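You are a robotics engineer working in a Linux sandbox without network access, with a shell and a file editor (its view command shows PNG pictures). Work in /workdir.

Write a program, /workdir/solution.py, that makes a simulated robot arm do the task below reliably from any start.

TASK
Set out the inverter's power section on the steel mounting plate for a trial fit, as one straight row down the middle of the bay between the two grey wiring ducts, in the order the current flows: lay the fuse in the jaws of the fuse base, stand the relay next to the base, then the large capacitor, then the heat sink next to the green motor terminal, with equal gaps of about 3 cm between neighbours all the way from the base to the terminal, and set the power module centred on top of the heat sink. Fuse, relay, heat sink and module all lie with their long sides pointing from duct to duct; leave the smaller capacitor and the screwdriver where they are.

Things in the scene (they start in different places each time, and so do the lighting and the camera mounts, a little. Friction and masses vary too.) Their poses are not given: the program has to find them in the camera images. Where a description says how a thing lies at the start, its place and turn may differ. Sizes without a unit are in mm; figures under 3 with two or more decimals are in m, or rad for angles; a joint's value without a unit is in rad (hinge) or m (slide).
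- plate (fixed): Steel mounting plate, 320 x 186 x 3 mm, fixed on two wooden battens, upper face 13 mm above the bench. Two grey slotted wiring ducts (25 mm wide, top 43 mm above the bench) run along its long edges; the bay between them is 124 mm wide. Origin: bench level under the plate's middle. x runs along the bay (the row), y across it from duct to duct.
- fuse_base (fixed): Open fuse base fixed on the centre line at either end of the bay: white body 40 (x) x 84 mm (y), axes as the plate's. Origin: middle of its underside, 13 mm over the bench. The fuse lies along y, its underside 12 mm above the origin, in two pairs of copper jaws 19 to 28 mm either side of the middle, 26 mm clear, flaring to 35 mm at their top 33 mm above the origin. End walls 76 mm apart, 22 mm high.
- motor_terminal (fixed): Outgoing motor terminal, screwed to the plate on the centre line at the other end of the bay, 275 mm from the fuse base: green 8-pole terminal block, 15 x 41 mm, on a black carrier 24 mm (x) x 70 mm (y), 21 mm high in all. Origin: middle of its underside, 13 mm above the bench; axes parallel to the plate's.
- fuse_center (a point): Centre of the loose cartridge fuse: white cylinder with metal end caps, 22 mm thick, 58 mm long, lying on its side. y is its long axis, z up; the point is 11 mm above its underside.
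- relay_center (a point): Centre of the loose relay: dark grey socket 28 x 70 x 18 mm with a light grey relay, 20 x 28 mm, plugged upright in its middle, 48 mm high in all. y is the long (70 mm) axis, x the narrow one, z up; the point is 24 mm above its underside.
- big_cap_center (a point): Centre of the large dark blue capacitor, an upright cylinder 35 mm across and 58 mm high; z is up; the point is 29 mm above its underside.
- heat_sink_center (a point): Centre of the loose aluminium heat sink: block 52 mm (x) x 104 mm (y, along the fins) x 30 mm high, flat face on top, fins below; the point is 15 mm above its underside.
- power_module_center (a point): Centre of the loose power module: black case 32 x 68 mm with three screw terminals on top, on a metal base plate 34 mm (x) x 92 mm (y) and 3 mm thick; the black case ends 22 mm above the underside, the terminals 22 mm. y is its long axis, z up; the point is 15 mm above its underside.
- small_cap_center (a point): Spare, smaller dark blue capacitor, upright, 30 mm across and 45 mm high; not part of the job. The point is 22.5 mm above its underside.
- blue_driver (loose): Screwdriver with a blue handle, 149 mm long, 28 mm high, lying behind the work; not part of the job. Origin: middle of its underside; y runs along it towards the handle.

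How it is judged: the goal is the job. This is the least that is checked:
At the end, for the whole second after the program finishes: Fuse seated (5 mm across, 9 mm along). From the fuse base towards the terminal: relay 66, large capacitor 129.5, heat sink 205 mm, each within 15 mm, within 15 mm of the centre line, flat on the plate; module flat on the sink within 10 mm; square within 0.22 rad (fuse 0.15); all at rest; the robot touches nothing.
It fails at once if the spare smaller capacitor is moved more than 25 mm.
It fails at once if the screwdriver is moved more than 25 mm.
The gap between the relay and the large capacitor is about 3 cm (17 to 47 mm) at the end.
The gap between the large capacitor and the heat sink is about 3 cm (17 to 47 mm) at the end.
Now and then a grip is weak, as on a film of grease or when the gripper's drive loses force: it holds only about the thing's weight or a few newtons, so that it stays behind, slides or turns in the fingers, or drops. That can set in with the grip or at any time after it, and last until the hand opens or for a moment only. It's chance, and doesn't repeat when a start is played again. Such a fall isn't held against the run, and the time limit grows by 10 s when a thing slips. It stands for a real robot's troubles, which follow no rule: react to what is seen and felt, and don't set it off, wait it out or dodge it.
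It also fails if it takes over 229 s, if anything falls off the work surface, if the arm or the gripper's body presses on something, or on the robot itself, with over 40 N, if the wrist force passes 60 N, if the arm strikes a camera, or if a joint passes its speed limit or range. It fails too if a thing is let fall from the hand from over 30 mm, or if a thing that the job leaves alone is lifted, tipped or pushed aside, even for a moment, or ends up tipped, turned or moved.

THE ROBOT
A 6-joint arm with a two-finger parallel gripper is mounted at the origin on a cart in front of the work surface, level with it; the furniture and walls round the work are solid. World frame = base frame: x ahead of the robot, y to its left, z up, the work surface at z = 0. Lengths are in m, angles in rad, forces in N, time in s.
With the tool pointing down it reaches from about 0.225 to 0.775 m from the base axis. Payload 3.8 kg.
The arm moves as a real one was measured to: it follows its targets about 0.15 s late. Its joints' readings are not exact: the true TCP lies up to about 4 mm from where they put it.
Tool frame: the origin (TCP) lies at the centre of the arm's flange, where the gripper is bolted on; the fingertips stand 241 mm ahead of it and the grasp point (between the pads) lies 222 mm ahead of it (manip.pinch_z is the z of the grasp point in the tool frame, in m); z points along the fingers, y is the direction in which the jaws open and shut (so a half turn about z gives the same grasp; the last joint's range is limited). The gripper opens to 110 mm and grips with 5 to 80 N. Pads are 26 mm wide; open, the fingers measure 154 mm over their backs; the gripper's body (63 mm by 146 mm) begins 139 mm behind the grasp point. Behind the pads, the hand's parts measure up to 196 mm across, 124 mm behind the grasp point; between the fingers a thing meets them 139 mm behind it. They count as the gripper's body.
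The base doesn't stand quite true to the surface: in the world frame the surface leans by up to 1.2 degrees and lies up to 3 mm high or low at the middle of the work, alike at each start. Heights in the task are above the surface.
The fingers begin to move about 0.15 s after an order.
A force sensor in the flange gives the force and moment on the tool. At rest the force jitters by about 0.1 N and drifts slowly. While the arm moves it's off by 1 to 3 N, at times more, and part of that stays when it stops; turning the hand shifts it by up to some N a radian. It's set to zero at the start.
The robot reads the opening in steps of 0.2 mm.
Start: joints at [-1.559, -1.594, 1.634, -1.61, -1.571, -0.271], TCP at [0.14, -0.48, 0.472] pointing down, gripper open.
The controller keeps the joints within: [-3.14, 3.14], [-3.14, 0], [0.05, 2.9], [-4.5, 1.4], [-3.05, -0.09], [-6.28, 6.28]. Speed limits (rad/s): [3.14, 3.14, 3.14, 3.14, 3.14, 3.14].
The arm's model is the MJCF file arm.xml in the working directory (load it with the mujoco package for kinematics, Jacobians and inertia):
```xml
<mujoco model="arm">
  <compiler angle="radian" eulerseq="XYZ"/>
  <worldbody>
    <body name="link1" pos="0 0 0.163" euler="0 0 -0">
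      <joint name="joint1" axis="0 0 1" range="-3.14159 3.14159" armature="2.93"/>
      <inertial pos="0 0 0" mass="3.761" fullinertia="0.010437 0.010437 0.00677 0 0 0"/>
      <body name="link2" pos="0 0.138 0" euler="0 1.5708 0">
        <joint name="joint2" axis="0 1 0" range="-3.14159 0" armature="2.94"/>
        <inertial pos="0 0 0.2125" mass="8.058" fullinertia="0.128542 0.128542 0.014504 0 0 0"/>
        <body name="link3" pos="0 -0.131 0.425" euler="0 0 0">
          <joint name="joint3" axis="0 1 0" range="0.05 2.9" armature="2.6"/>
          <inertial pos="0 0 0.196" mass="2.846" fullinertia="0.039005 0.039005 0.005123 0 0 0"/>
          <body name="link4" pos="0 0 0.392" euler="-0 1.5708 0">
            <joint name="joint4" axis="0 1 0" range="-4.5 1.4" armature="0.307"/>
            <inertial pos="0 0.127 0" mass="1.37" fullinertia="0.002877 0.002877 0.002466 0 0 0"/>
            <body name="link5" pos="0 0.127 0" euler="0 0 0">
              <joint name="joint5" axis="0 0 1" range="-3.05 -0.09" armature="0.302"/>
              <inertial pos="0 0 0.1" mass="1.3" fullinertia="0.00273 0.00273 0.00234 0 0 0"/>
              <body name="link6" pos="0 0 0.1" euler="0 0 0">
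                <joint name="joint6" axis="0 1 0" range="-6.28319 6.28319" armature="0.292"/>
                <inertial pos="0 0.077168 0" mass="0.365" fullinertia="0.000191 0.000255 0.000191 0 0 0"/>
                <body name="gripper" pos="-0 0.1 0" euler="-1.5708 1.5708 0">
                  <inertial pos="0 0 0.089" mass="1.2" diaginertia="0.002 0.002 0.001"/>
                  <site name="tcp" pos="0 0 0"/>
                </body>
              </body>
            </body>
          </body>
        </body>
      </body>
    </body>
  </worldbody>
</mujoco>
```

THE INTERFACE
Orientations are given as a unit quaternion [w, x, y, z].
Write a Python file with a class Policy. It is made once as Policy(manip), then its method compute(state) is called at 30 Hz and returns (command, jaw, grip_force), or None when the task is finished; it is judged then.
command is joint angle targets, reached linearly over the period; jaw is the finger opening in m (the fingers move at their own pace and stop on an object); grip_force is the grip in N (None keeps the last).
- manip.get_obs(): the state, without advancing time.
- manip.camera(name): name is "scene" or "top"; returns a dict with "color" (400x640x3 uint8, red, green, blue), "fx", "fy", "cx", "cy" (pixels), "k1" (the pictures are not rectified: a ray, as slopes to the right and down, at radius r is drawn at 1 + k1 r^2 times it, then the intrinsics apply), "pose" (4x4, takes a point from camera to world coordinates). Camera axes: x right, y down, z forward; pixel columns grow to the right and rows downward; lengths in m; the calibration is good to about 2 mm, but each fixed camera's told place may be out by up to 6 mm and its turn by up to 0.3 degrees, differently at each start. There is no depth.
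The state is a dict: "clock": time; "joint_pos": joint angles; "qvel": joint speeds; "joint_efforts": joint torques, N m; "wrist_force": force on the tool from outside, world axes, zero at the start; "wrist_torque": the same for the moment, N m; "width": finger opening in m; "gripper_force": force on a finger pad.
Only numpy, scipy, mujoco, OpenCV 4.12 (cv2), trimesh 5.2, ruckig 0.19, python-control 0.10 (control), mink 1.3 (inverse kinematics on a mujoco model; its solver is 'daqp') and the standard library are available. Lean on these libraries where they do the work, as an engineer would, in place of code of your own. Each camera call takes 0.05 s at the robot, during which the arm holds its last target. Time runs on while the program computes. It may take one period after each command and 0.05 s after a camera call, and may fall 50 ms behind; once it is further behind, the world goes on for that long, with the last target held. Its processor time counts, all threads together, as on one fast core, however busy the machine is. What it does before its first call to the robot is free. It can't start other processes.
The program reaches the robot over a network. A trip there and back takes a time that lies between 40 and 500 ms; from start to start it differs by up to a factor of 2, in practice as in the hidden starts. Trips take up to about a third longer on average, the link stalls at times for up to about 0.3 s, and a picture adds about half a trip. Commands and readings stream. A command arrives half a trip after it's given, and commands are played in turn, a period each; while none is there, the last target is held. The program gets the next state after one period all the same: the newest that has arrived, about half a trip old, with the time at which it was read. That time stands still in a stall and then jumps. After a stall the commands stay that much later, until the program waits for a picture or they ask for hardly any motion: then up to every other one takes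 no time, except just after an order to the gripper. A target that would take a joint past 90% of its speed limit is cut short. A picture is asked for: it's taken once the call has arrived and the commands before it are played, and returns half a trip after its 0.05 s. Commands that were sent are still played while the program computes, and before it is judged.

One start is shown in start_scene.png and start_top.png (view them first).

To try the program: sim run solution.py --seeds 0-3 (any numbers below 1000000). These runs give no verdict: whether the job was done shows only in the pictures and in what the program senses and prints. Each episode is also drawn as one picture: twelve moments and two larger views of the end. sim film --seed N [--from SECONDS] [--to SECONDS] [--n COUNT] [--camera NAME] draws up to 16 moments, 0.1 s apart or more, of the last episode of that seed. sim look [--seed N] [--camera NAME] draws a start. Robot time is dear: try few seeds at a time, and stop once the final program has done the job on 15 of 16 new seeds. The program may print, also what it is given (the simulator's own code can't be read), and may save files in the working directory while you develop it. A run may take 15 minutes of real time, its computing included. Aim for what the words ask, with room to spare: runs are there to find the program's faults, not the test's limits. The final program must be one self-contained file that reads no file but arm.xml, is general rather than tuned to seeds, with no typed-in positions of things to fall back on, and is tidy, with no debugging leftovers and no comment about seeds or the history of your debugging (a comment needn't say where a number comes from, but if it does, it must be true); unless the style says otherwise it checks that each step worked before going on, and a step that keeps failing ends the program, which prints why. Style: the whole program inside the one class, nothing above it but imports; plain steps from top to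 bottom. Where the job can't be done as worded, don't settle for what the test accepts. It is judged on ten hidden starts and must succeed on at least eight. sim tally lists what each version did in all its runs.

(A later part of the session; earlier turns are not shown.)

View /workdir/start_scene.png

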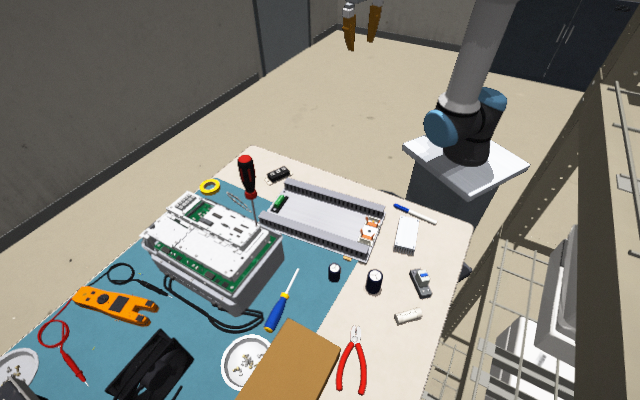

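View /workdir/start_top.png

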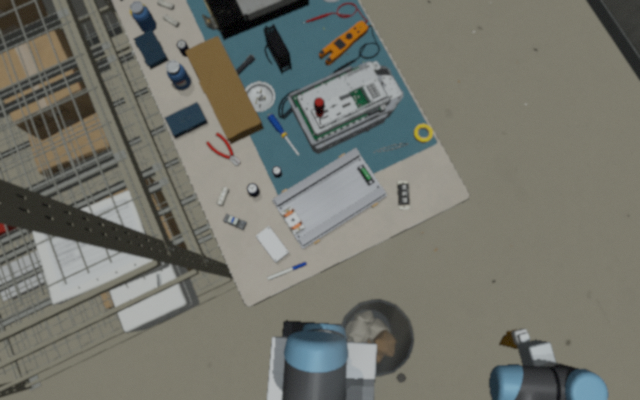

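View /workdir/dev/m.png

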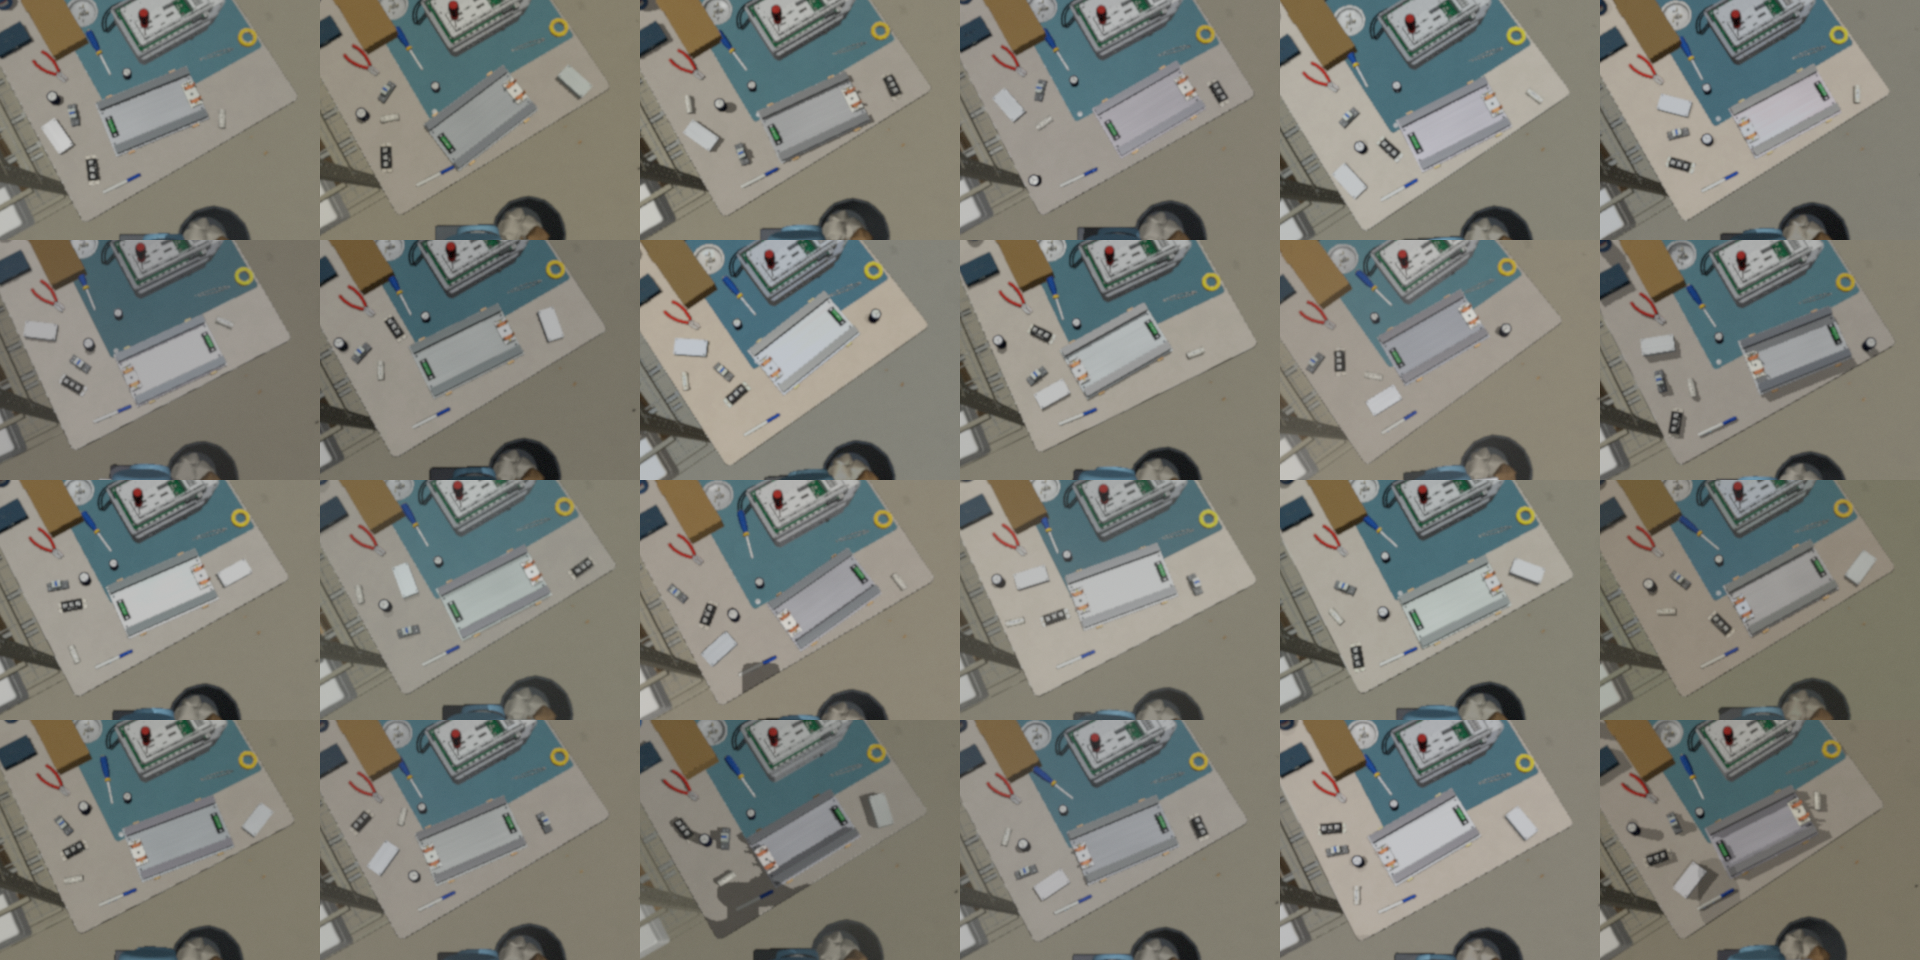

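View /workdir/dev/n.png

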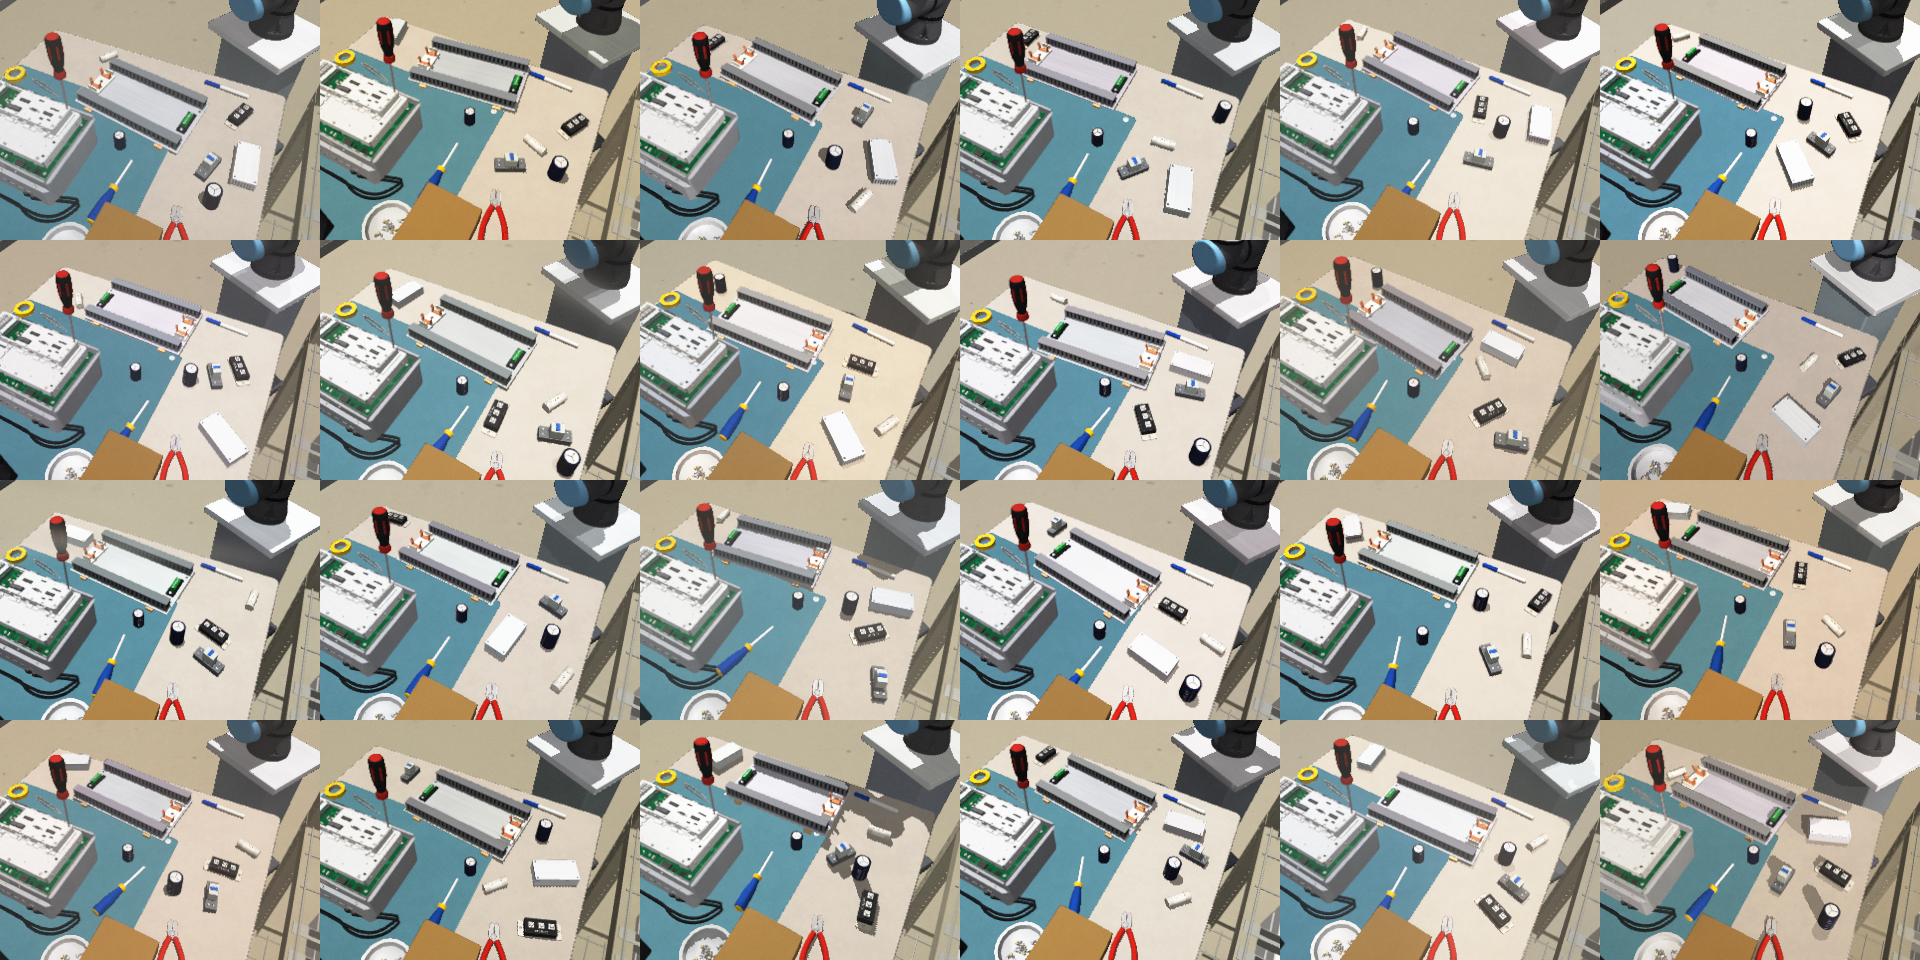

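```bash
cd /workdir; python -c "
import cv2,numpy as np
L=[(19,540,928),(10,1512,440),(7,568,462),(13,563,680),(6,222,437),(15,1138,595),(0,185,120),(14,878,682),(22,1482,830),(7,554,403),(19,555,872),(7,554,433)]
a=[]
for s,x,y in L:
  x=x%320+180;y=y%240+120
  a.append(cv2.resize(cv2.imread(f'data/look/{s}_scene.png')[y-28:y+28,x-28:x+28],None,fx=8,fy=8,interpolation=cv2.INTER_CUBIC))
cv2.imwrite('dev/m.png',np.vstack([np.hstack(a[i:i+4]) for i in range(0,12,4)]))
cv2.imwrite('dev/a.png',cv2.resize(cv2.imread('data/look/0_scene.png')[:,380:],None,fx=3,fy=3,interpolation=cv2.INTER_CUBIC))
cv2.imwrite('dev/b.png',cv2.resize(cv2.imread('data/look/0_top.png')[:,:330],None,fx=3,fy=3,interpolation=cv2.INTER_CUBIC))
"
```

View /workdir/dev/m.png

View /workdir/dev/a.png

View /workdir/dev/b.png

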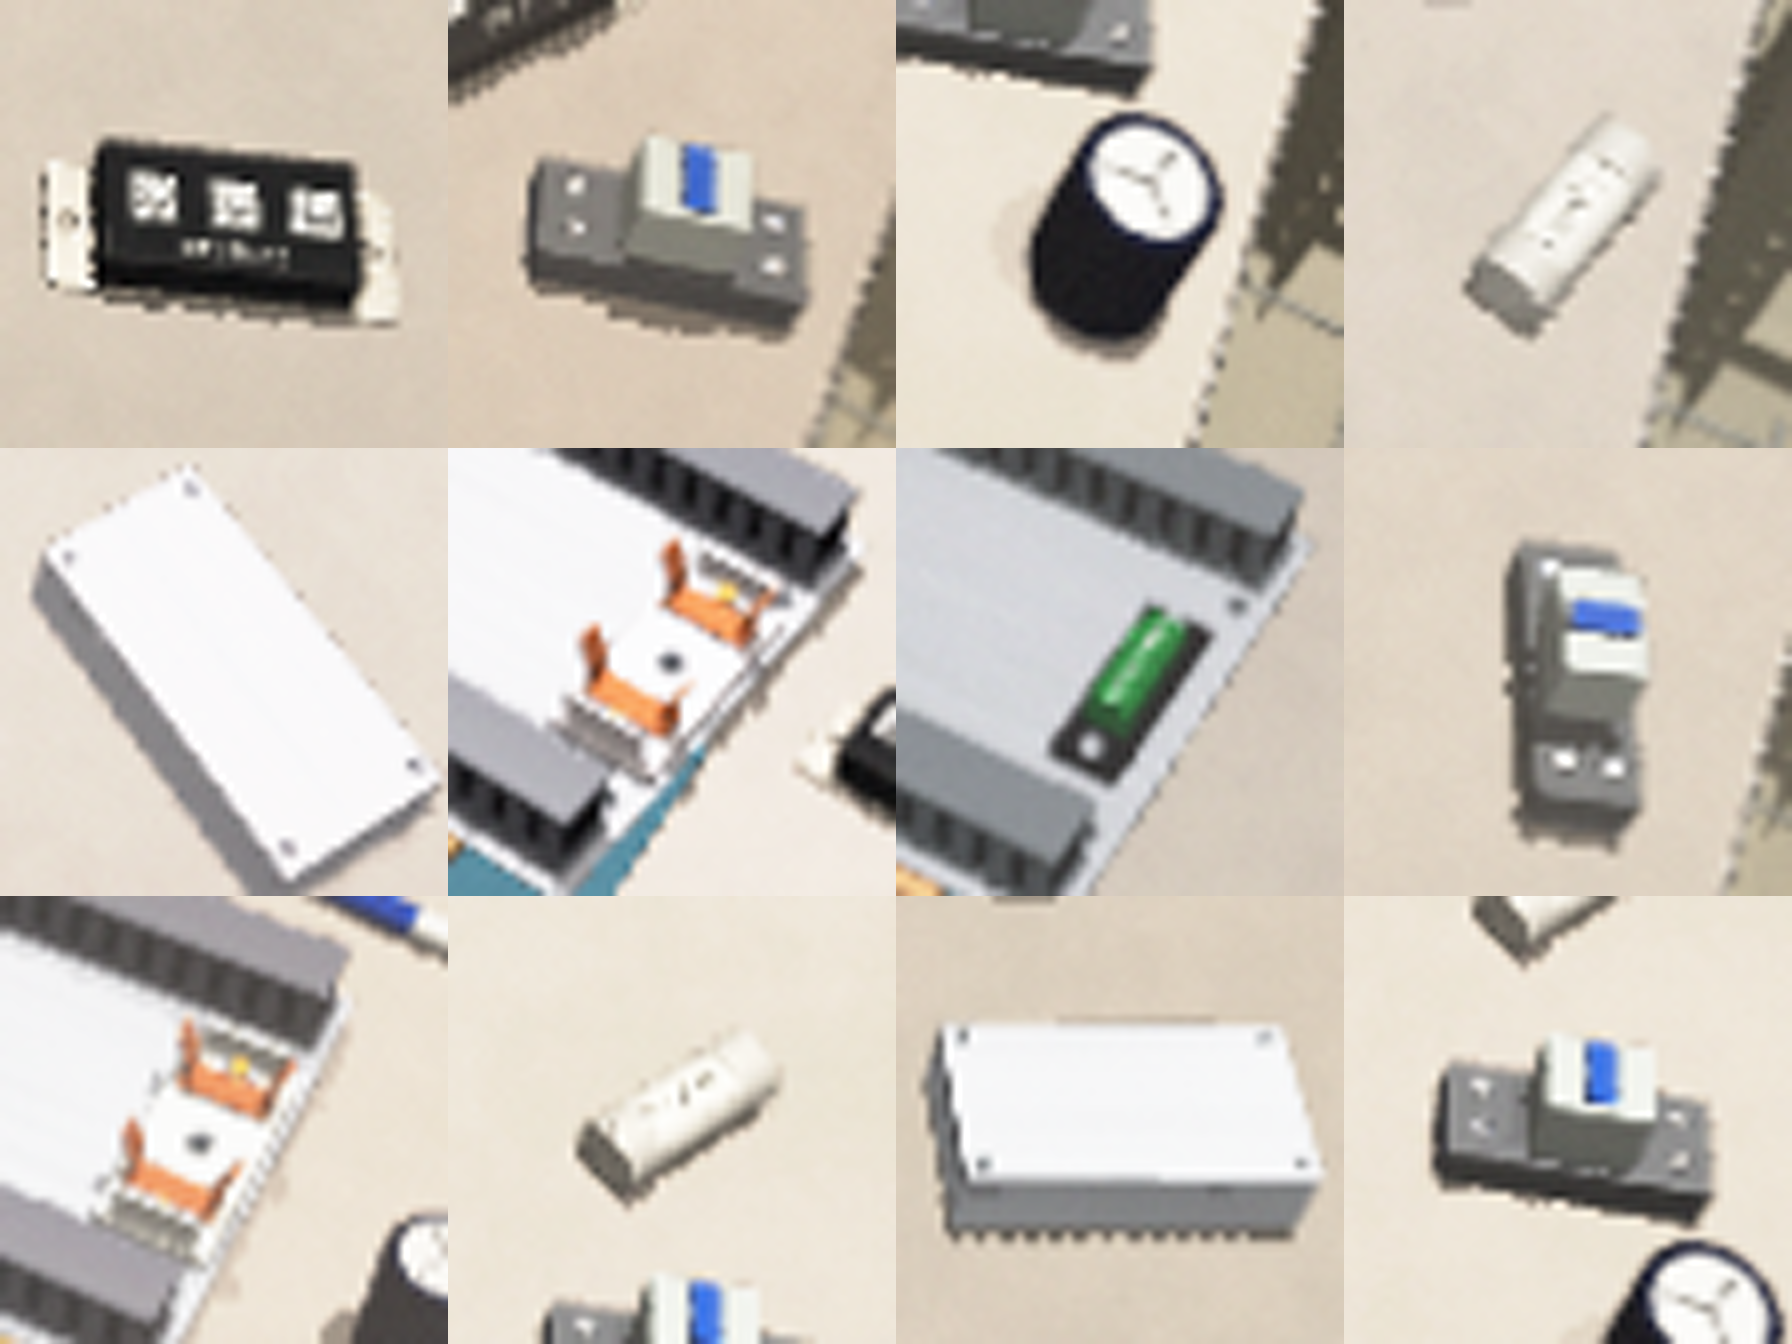

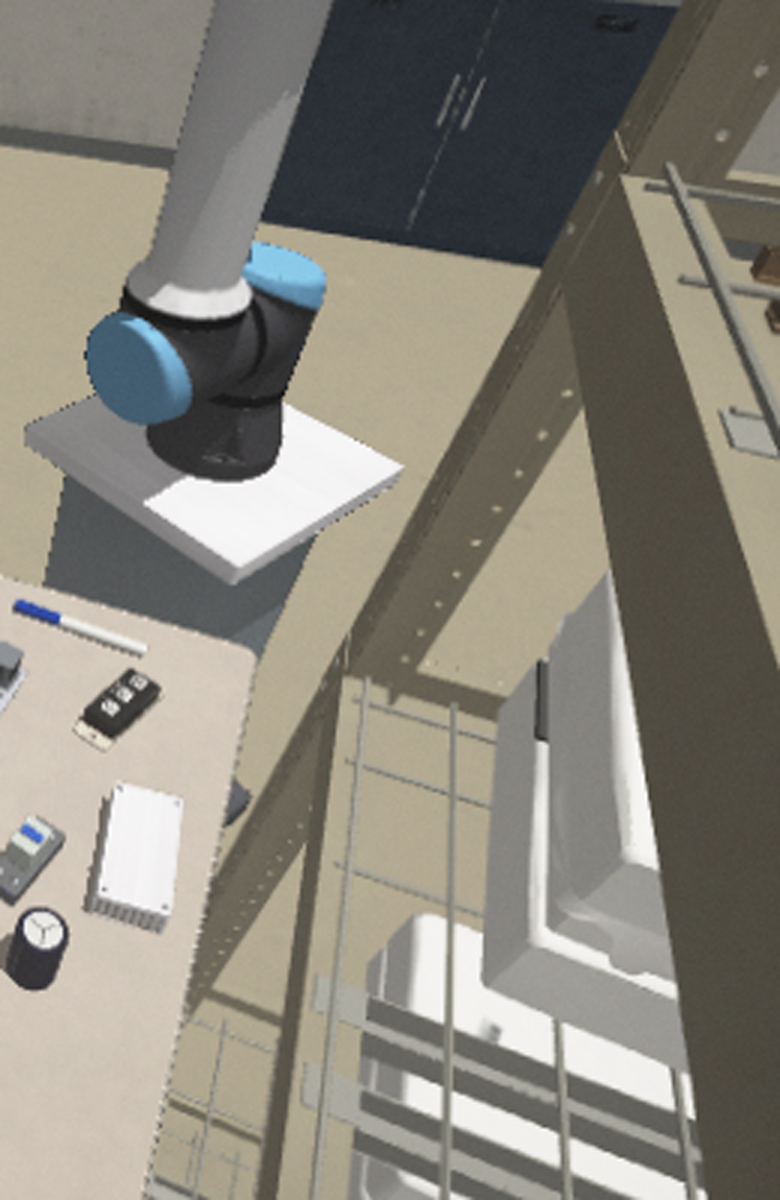

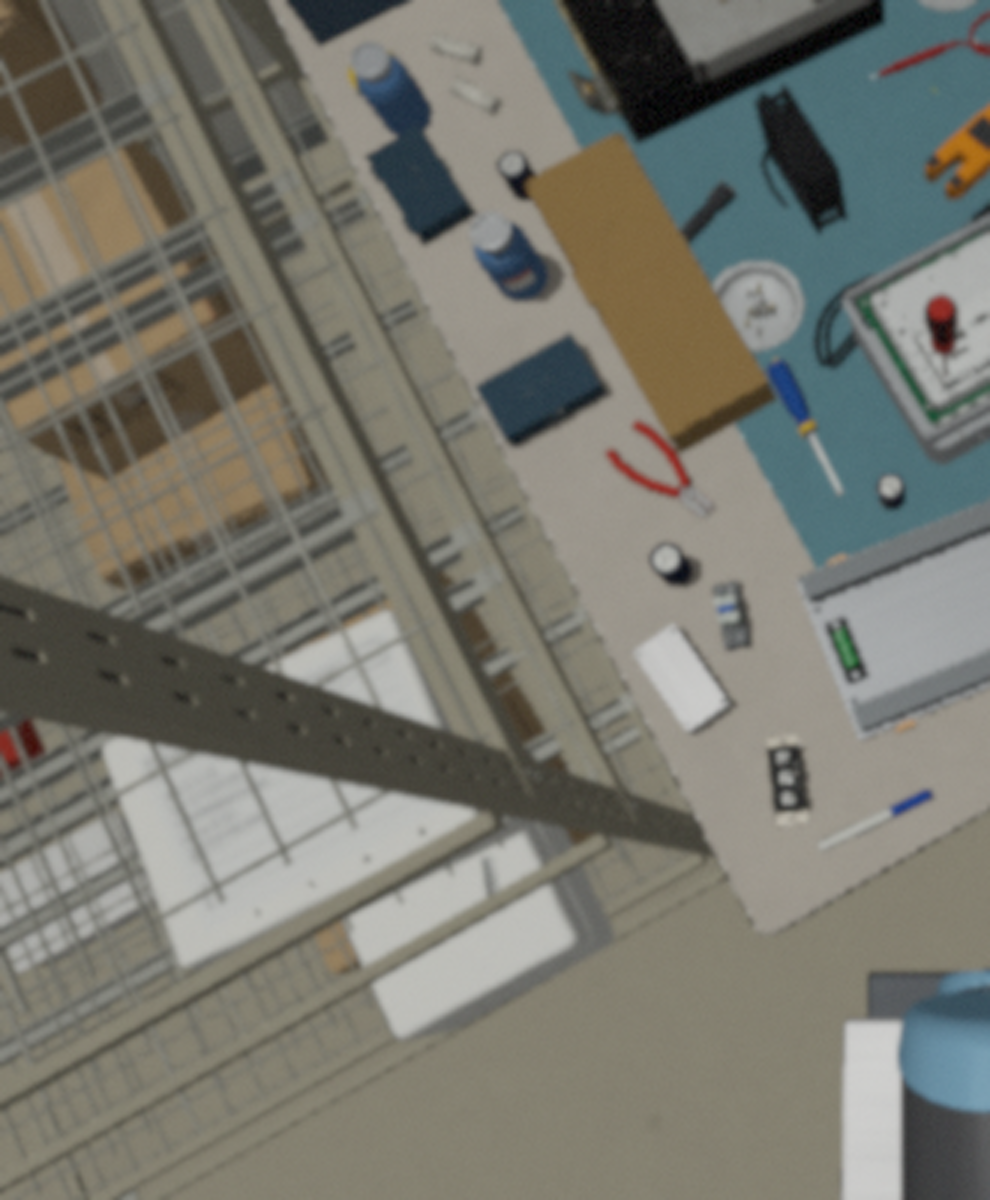

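```bash
cd /workdir/dev; python -c "
from u import *
np.set_printoptions(precision=4,suppress=True)
d=load(0);S,T=d['scene'],d['top']
print('shelf',tri(S,(587,59),T,(175,264)), 'lower',tri(S,(495,226),T,(207,272)))
print('shelf rail', back(T,[(175,260),(55,60)],0.43))
print('red',tri(S,(232,156),T,(313.5,103)))
print('inv corner',tri(S,(200+365/5,135+515/5),T,(190+612/5,100+245/5)))
print('bench',back(T,[(255,310),(467,187),(150,110)],0))
print('term',tri(S,(200+837/5-.4,135+520/5-.4),T,(190+461/5-.4,100+582/5-.4)))
print('base',tri(S,(200+408/5-.4,135+331/5-.4),T,(190+860/5-.4,100+420/5-.4)))
print('cap',tri(S,(200+972/5-.4,135+873/5-.4),T,(190+160/5-.4,100+432/5-.4)))
"
cat > probe.py <<'E'
import numpy as np, pickle, mujoco
from scipy.spatial.transform import Rotation as Ro
np.set_printoptions(precision=4,suppress=True,linewidth=200)
class Policy:
    def __init__(s, manip):
        s.m=manip; s.mo=mujoco.MjModel.from_xml_path('arm.xml'); s.d=mujoco.MjData(s.mo); s.g=None; s.log=[]; s.pics=[]
    def fk(s,q):
        s.d.qpos[:]=q; mujoco.mj_kinematics(s.mo,s.d); mujoco.mj_comPos(s.mo,s.d)
        R=s.d.site_xmat[0].reshape(3,3).copy(); return s.d.site_xpos[0]+R[:,2]*.241,R
    def ik(s,p,R):
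        q=s.q.copy()
        for i in range(5):
            p0,R0=s.fk(q); J=np.zeros((6,6)); mujoco.mj_jac(s.mo,s.d,J[:3],J[3:],p0,7)
            q+=np.linalg.solve(J,np.r_[p-p0,Ro.from_matrix(R@R0.T).as_rotvec()])
        return q
    def move(s,p,yaw,T,lin=False,stop=None):
        R=np.array([[np.cos(yaw),np.sin(yaw),0],[np.sin(yaw),-np.cos(yaw),0],[0,0,-1]])
        p0,R0=s.fk(s.q); w=Ro.from_matrix(R@R0.T).as_rotvec(); n=int(T*30)
        for i in range(1,n+1):
            t=i/n; u=t if lin else t**3*(10-15*t+6*t*t)
            s.q=s.ik(p0+u*(np.array(p)-p0),Ro.from_rotvec(u*w).as_matrix()@R0); yield
            if stop and stop(): return
    def wait(s,T):
        for i in range(int(T*30)): yield
    def snap(s): s.pics.append((s.m.camera('scene'),s.m.camera('top'),s.fk(s.m.get_obs()['joint_pos']),s.st['width']))
    def run(s):
        yield from s.move([.45,-.2,.2],0.6,2)
        yield from s.move([.55,.02,.07],0.35,2); yield from s.wait(.6); s.snap()
        s.jaw=.04
        yield from s.move([.58,.27,.15],0.6,2); yield from s.wait(.6); s.snap()
        yield from s.move([.58,.27,.15],0.6-1.57,2); yield from s.wait(.6); s.snap()
        s.jaw=0.0
        yield from s.move([.55,.02,.035],0.35,2); yield from s.wait(1)
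        f0=s.st['wrist_force'][2]
        yield from s.move([.55,.02,0],0.35,10,True,lambda:s.st['wrist_force'][2]-f0>2)
        yield from s.move([.55,.02,.06],0.35,1); s.jaw=.06; yield from s.wait(1.5)
        pickle.dump((s.log,s.pics),open('data/probe.pkl','wb'))
    def compute(s, st):
        s.st=st
        if s.g is None: s.q=st['joint_pos'].copy(); s.jaw=.11; s.g=s.run()
        try: next(s.g)
        except StopIteration: return None
        s.log.append(np.r_[st['clock'],s.fk(s.q)[0],s.fk(st['joint_pos'])[0],st['wrist_force'],s.jaw,st['width'],st['gripper_force']])
        return s.q,s.jaw,30
E
cd ..; sim run dev/probe.py --seeds 0; python -c "import matplotlib" ; python -c "
import pickle,numpy as np,cv2,sys
sys.path.insert(0,'dev');from u import *
np.set_printoptions(precision=4,suppress=True,linewidth=200)
L,P=pickle.load(open('data/probe.pkl','rb'));L=np.array(L)
for r in L[:-110:10]: print(r)
print()
for r in L[-110::2]: print(r)
rows=[]
for k in (0,1):
  a=[]
  for p in P:
    u=proj(p[k],p[2][0]); x,y=u.astype(int); im=cv2.resize(p[k]['color'][y-120:y+30,x-75:x+75],None,fx=4,fy=4,interpolation=cv2.INTER_CUBIC)
    cv2.circle(im,tuple(((u-[x-75,y-120]+.5)*4).astype(int)),3,(255,0,0),-1);a.append(im)
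  rows.append(np.hstack(a))
save('dev/m.png',np.vstack(rows))
"
```

View /workdir/dev/m.png

```text
shelf [0.3457 0.3459 0.4985] lower [0.35   0.3587 0.1561]
shelf rail [[0.361  0.365  0.43  ]
 [0.8675 0.7083 0.43  ]]
red [0.7773 0.0529 0.3363]
inv corner [0.7327 0.0634 0.0848]
bench [[ 0.2428  0.2427  0.    ]
 [ 0.6287 -0.436   0.    ]
 [ 0.9054  0.6191  0.    ]]
term [0.5278 0.1629 0.0383]
base [ 0.6329 -0.09    0.0241]
cap [0.6184 0.3479 0.0722]
seed 0: ran (26.94 s)
  peaks (forces smoothed over 0.04 s; joint_speed as a share of its limit): {'wrist_N': 18.67, 'joint_speed': 0.64}
seed 0 drawn, picture: /workdir/pics/film_3_0.png
1 run
[ 0.      0.1395 -0.4801  0.2314  0.1395 -0.4801  0.2314  0.      0.      0.      0.11    0.1106  0.    ]
[ 0.1583  0.1538 -0.4673  0.2299  0.1395 -0.4802  0.2314 -0.2303  0.1403 -0.2685  0.11    0.1106  0.    ]
[ 0.4917  0.2125 -0.4142  0.224   0.142  -0.4779  0.2311 -0.742  -0.1818 -0.3631  0.11    0.11    0.    ]
[ 0.825   0.3045 -0.3313  0.2147  0.1732 -0.45    0.228  -0.8121 -1.3778  0.2396  0.11    0.11    0.    ]
[ 1.1667  0.3923 -0.2521  0.2058  0.2471 -0.3844  0.2206  3.9164 -2.3022 -1.4033  0.11    0.11    0.    ]
[ 1.5     0.4417 -0.2075  0.2008  0.341  -0.3     0.2111  7.0392 -2.2632 -0.3891  0.11    0.11    0.    ]
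[ 1.8333  0.45   -0.2     0.2     0.4156 -0.2318  0.2036  7.9602 -6.476  -0.4854  0.11    0.11    0.    ]
[ 2.1667  0.4546 -0.1899  0.194   0.447  -0.2027  0.2003  7.8419 -8.1093 -1.056   0.11    0.11    0.    ]
[ 2.5     0.4735 -0.1483  0.1694  0.4507 -0.1985  0.1991  7.374  -9.5423 -0.514   0.11    0.11    0.    ]
[ 2.8167  0.5031 -0.0831  0.1309  0.4599 -0.1788  0.1874  8.0916 -9.5998  0.2541  0.11    0.11    0.    ]
[  3.1583   0.5314  -0.0209   0.0942   0.4841  -0.1262   0.1563   7.2862 -10.2491  -1.107    0.11     0.11     0.    ]
[ 3.5     0.5473  0.0141  0.0735  0.5151 -0.0581  0.1161  9.1243 -9.6118 -1.4888  0.11    0.11    0.    ]
[  3.8333   0.55     0.02     0.07     0.5389  -0.0047   0.0845   8.7953 -11.4198   0.3069   0.11     0.11     0.    ]
[  4.15     0.55     0.02     0.07     0.5488   0.0175   0.0714   8.0894 -11.1594  -0.3868   0.11     0.11     0.    ]
[  5.65     0.55     0.0203   0.0701   0.55     0.02     0.07     7.7288 -11.6147  -0.4564   0.04     0.11     0.    ]
[  5.9833   0.5521   0.0379   0.0757   0.55     0.02     0.07     7.6506 -11.839   -0.6818   0.04     0.11     0.    ]
[  6.3167   0.5587   0.0923   0.0931   0.5506   0.0245   0.0715   7.3482 -12.3504  -0.1297   0.04     0.0436   0.    ]
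[  6.6333   0.5678   0.1683   0.1175   0.5542   0.0544   0.081    7.6612 -11.7128  -0.7544   0.04     0.04     0.    ]
[  6.9833   0.5757   0.2346   0.1387   0.5627   0.1225   0.1028   8.2259 -10.602   -0.1767   0.04     0.04     0.    ]
[ 7.3167  0.5796  0.2667  0.1489  0.5717  0.1974  0.1269  8.8065 -8.9587 -0.1607  0.04    0.04    0.    ]
[ 7.6417  0.58    0.27    0.15    0.5778  0.2502  0.1437  8.0329 -8.9179 -0.7765  0.04    0.04    0.    ]
[ 7.975   0.58    0.27    0.15    0.5799  0.2689  0.1496  7.583  -9.2651 -0.6693  0.04    0.04    0.    ]
[ 9.45    0.58    0.27    0.15    0.58    0.27    0.15    8.2078 -9.0594 -0.4561  0.04    0.04    0.    ]
[ 9.7833  0.58    0.27    0.15    0.58    0.27    0.15    8.0732 -9.205  -0.4033  0.04    0.04    0.    ]
[10.125   0.58    0.27    0.15    0.58    0.27    0.15    8.7003 -8.3657 -0.8201  0.04    0.04    0.    ]
[ 10.4583   0.58     0.27     0.15     0.58     0.27     0.15     8.4174 -11.3703  -1.5225   0.04     0.04     0.    ]
[ 10.7833   0.58     0.27     0.15     0.58     0.27     0.15     5.14   -17.1394  -0.1256   0.04     0.04     0.    ]
[ 11.1167   0.58     0.27     0.15     0.58     0.27     0.15     1.8896 -20.6161  -1.1363   0.04     0.04     0.    ]
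[ 11.45     0.58     0.27     0.15     0.58     0.27     0.15     0.1324 -20.9969  -1.6263   0.04     0.04     0.    ]
[ 11.7917   0.58     0.27     0.15     0.58     0.27     0.15    -0.2004 -20.8466  -1.0821   0.04     0.04     0.    ]
[ 13.2583   0.5796   0.2667   0.1485   0.58     0.27     0.15     0.0758 -20.8534  -0.7169   0.       0.04     0.    ]
[ 13.5917   0.5757   0.2346   0.1337   0.58     0.2697   0.1499  -0.0523 -20.6604  -0.8192   0.       0.031    0.    ]
[ 13.925    0.5678   0.1683   0.1032   0.5785   0.2572   0.1441  -0.8504 -20.6453   0.4102   0.       0.0005   0.    ]
[ 14.2583   0.5587   0.0923   0.0682   0.5731   0.2097   0.1223   2.355  -19.2231  -1.4723   0.       0.0005   0.    ]
[ 14.5833   0.5521   0.0379   0.0432   0.5647   0.1384   0.0896   6.6414 -16.3485  -2.1493   0.       0.0005   0.    ]
[ 14.925    0.55     0.0203   0.0351   0.556    0.0669   0.0566   7.4255 -15.099   -1.7051   0.       0.0005   0.    ]
[ 15.2583   0.55     0.02     0.035    0.551    0.0277   0.0385   7.5769 -11.9658  -1.0298   0.       0.0005   0.    ]
[ 15.5833   0.55     0.02     0.035    0.55     0.0202   0.0351   8.1174 -11.4372  -0.493    0.       0.0005   0.    ]
[ 15.925    0.55     0.02     0.035    0.55     0.02     0.035    8.3824 -10.785   -0.7839   0.       0.0005   0.    ]
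[ 16.2583   0.55     0.02     0.0342   0.55     0.02     0.035    8.5699 -10.5665  -0.4964   0.       0.0005   0.    ]
[ 16.5833   0.55     0.02     0.033    0.55     0.02     0.0349   8.4094 -10.7159  -0.3401   0.       0.0005   0.    ]
[ 16.925    0.55     0.02     0.0318   0.55     0.02     0.0339   8.684  -11.0544  -0.5499   0.       0.0005   0.    ]
[ 17.2583   0.55     0.02     0.0307   0.55     0.02     0.0328   8.2686 -11.098   -0.0247   0.       0.0005   0.    ]
[ 17.5917   0.55     0.02     0.0295   0.55     0.02     0.0315   7.9461 -11.4613  -0.8866   0.       0.0005   0.    ]
[ 17.9167   0.55     0.02     0.0283   0.55     0.02     0.0304   7.7217 -10.9788  -0.4848   0.       0.0005   0.    ]
[ 18.25     0.55     0.02     0.0272   0.55     0.02     0.0293   7.5808 -11.5478  -0.1286   0.       0.0005   0.    ]
[ 18.5917   0.55     0.02     0.026    0.55     0.02     0.0281   8.0362 -11.4503   0.607    0.       0.0005   0.    ]
[ 18.925    0.55     0.02     0.0248   0.55     0.02     0.0269   8.3407 -11.6829  -0.0071   0.       0.0005   0.    ]
[ 19.2417   0.55     0.02     0.0237   0.55     0.02     0.0258   7.9397 -10.9937   0.066    0.       0.0005   0.    ]
[ 19.5917   0.55     0.02     0.0225   0.55     0.02     0.0246   8.4659 -10.8277  -0.2203   0.       0.0005   0.    ]
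[ 19.9167   0.55     0.02     0.0213   0.55     0.02     0.0234   8.4616 -11.2129   0.2879   0.       0.0005   0.    ]
[ 20.2583   0.55     0.02     0.0202   0.55     0.02     0.0222   8.4857 -10.6772   0.302    0.       0.0005   0.    ]
[ 20.5833   0.55     0.02     0.019    0.55     0.02     0.0211   8.7518 -10.9999   0.167    0.       0.0005   0.    ]
[ 20.9167   0.55     0.02     0.0178   0.55     0.02     0.0199   7.7969 -10.9899  -0.1376   0.       0.0005   0.    ]
[ 21.25     0.55     0.02     0.0167   0.55     0.02     0.0188   8.361  -11.1659   0.3326   0.       0.0005   0.    ]
[ 21.5833   0.55     0.02     0.0155   0.55     0.02     0.0176   7.9905 -10.6418  -0.2466   0.       0.0005   0.    ]

[ 21.625    0.55     0.02     0.0154   0.55     0.02     0.0174   8.1726 -10.8506  -0.0705   0.       0.0005   0.    ]
[ 21.6917   0.55     0.02     0.0152   0.55     0.02     0.0172   8.0133 -10.6234   0.1457   0.       0.0005   0.    ]
[21.75    0.55    0.02    0.0149  0.55    0.02    0.017   8.2178 -9.8178 -0.326   0.      0.0005  0.    ]
[ 21.8167   0.55     0.02     0.0147   0.55     0.02     0.0168   8.7024 -10.3933   0.0784   0.       0.0005   0.    ]
[ 21.8917   0.55     0.02     0.0145   0.55     0.02     0.0165   8.1397 -10.8218  -0.2665   0.       0.0005   0.    ]
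[ 21.9583   0.55     0.02     0.0142   0.55     0.02     0.0163   8.5936 -10.2677   0.0866   0.       0.0005   0.    ]
[ 22.025    0.55     0.02     0.014    0.55     0.02     0.016    8.249  -10.6533   0.2042   0.       0.0005   0.    ]
[ 22.0917   0.55     0.02     0.0138   0.55     0.02     0.0158   8.1007 -10.7445   0.4186   0.       0.0005   0.    ]
[ 22.15     0.55     0.02     0.0135   0.55     0.02     0.0156   7.7591 -10.5635  -0.1275   0.       0.0005   0.    ]
[ 22.2167   0.55     0.02     0.0133   0.55     0.02     0.0153   8.2053 -10.9134   0.1531   0.       0.0005   0.    ]
[ 22.2917   0.55     0.02     0.0131   0.55     0.02     0.0151   8.0035 -10.9011  -0.1832   0.       0.0005   0.    ]
[ 22.3583   0.55     0.02     0.0128   0.55     0.02     0.0148   7.9185 -10.2894   0.3482   0.       0.0005   0.    ]
[ 22.4167   0.55     0.02     0.0126   0.55     0.02     0.0147   8.0607 -10.6484   0.184    0.       0.0005   0.    ]
[ 22.4833   0.55     0.02     0.0124   0.55     0.02     0.0144   8.0503 -11.0486   0.3185   0.       0.0005   0.    ]
[ 22.5583   0.55     0.02     0.0121   0.55     0.02     0.0141   8.3803 -11.1544   0.0552   0.       0.0005   0.    ]
[ 22.6083   0.55     0.02     0.0119   0.55     0.02     0.014    7.5786 -10.8359   0.1761   0.       0.0005   0.    ]
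[ 22.6917   0.55     0.02     0.0117   0.55     0.02     0.0137   8.0363 -11.0478   0.3747   0.       0.0005   0.2155]
[ 22.75     0.55     0.02     0.0114   0.55     0.02     0.0135   8.0357 -10.7639   1.2743   0.       0.0005   0.8508]
[22.825   0.55    0.02    0.0116  0.5501  0.02    0.0134  7.2705 -9.8425  3.2092  0.      0.0005  1.8815]
[ 22.8833   0.55     0.02     0.0124   0.5501   0.02     0.0132   6.5416 -10.2701   5.2889   0.       0.0005   2.7443]
[ 22.9583   0.55     0.02     0.0142   0.5502   0.02     0.0131   5.0274 -10.0193   7.6682   0.       0.0005   3.9093]
[ 23.0167   0.55     0.02     0.0174   0.5502   0.0199   0.013    4.7241 -10.4558  10.1012   0.       0.0005   4.8356]
[ 23.075    0.55     0.02     0.0216   0.5502   0.02     0.0129   4.2638 -10.9363  12.031    0.       0.0005   5.7912]
[ 23.1583   0.55     0.02     0.0269   0.5503   0.02     0.0128   2.571  -10.3014  14.7101   0.       0.0005   7.2073]
[23.2167  0.55    0.02    0.0327  0.5503  0.0199  0.0126  1.9038 -9.9274 16.456   0.      0.0005  8.2196]
[ 23.2833   0.55     0.02     0.0387   0.5504   0.0199   0.0126   1.1999 -10.2388  18.0944   0.       0.0005   8.9846]
[ 23.3583   0.55     0.02     0.0446   0.5503   0.02     0.0128   2.5393 -10.2158  14.2521   0.       0.0005   7.1206]
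[ 23.4083   0.55     0.02     0.0498   0.5502   0.02     0.0132   4.8352 -10.6974   7.0445   0.       0.0005   3.6205]
[23.4917  0.55    0.02    0.0541  0.5499  0.02    0.0147  8.2723 -9.9962 -0.6457  0.      0.0005  0.    ]
[ 23.5583   0.55     0.02     0.0572   0.5499   0.02     0.0175   9.2485 -11.2111  -1.167    0.       0.0005   0.    ]
[ 23.6083   0.55     0.02     0.0591   0.5499   0.02     0.0203   8.3314 -11.7171  -2.0439   0.       0.0005   0.    ]
[ 23.6917   0.55     0.02     0.0599   0.5499   0.02     0.0263   5.5663 -11.9855  -0.213    0.       0.0005   0.    ]
[ 23.7583   0.55     0.02     0.06     0.55     0.02     0.0318   8.0628 -10.4868  -0.5604   0.       0.0005   0.    ]
[ 23.8083   0.55     0.02     0.06     0.55     0.02     0.036    9.1297 -10.7604  -1.1307   0.06     0.0005   0.    ]
[ 23.8917   0.55     0.02     0.06     0.55     0.02     0.0431   8.1669 -11.2161  -1.1196   0.06     0.0005   0.    ]
[ 23.9583   0.55     0.02     0.06     0.5501   0.02     0.0482   9.3662 -10.9332  -1.242    0.06     0.0005   0.    ]
[ 24.0167   0.55     0.02     0.06     0.5501   0.02     0.052    7.8671 -10.707   -1.3538   0.06     0.0005   0.    ]
[ 24.0917   0.55     0.02     0.06     0.5501   0.02     0.0557   8.2541 -11.3432  -1.1147   0.06     0.0005   0.    ]
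[ 24.1583   0.55     0.02     0.06     0.5501   0.02     0.0579   8.2947 -11.0765   0.1681   0.06     0.0005   0.    ]
[ 24.2167   0.55     0.02     0.06     0.5501   0.02     0.059    8.851  -11.0836   0.1278   0.06     0.0005   0.    ]
[ 24.2917   0.55     0.02     0.06     0.5501   0.02     0.0597   8.724  -11.7039  -0.8544   0.06     0.0005   0.    ]
[ 24.3417   0.55     0.02     0.06     0.55     0.02     0.0598   8.4986 -12.2308  -0.4203   0.06     0.0052   0.    ]
[ 24.425    0.55     0.02     0.06     0.55     0.02     0.06     8.6361 -11.8564  -0.1765   0.06     0.0328   0.    ]
[ 24.4833   0.55     0.02     0.06     0.55     0.02     0.06     8.5814 -11.5931  -1.1097   0.06     0.0514   0.    ]
[ 24.55     0.55     0.02     0.06     0.55     0.02     0.06     8.7517 -11.8644  -0.8288   0.06     0.0579   0.    ]
[ 24.625    0.55     0.02     0.06     0.55     0.02     0.06     8.7979 -11.8212  -0.3742   0.06     0.0596   0.    ]
[ 24.6917   0.55     0.02     0.06     0.55     0.02     0.0599   8.4104 -11.6812  -0.4789   0.06     0.0599   0.    ]
[ 24.7583   0.55     0.02     0.06     0.55     0.02     0.06     8.0706 -11.3977  -0.5277   0.06     0.0599   0.    ]
[ 24.8167   0.55     0.02     0.06     0.55     0.02     0.06     8.0665 -11.6781  -0.4856   0.06     0.0601   0.    ]
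[ 24.8917   0.55     0.02     0.06     0.55     0.02     0.06     8.5529 -11.465   -0.5912   0.06     0.0601   0.    ]
[ 24.95     0.55     0.02     0.06     0.55     0.02     0.06     8.6779 -11.87    -0.6763   0.06     0.0601   0.    ]
[ 25.025    0.55     0.02     0.06     0.55     0.02     0.06     8.5243 -11.5778  -0.6025   0.06     0.0601   0.    ]
[ 25.0917   0.55     0.02     0.06     0.55     0.02     0.06     8.3381 -11.4715  -0.7698   0.06     0.0601   0.    ]
[ 25.15     0.55     0.02     0.06     0.55     0.02     0.06     8.4301 -11.6802  -0.7197   0.06     0.0601   0.    ]
[ 25.225    0.55     0.02     0.06     0.55     0.02     0.06     8.4924 -11.5982  -0.5323   0.06     0.0601   0.    ]
```

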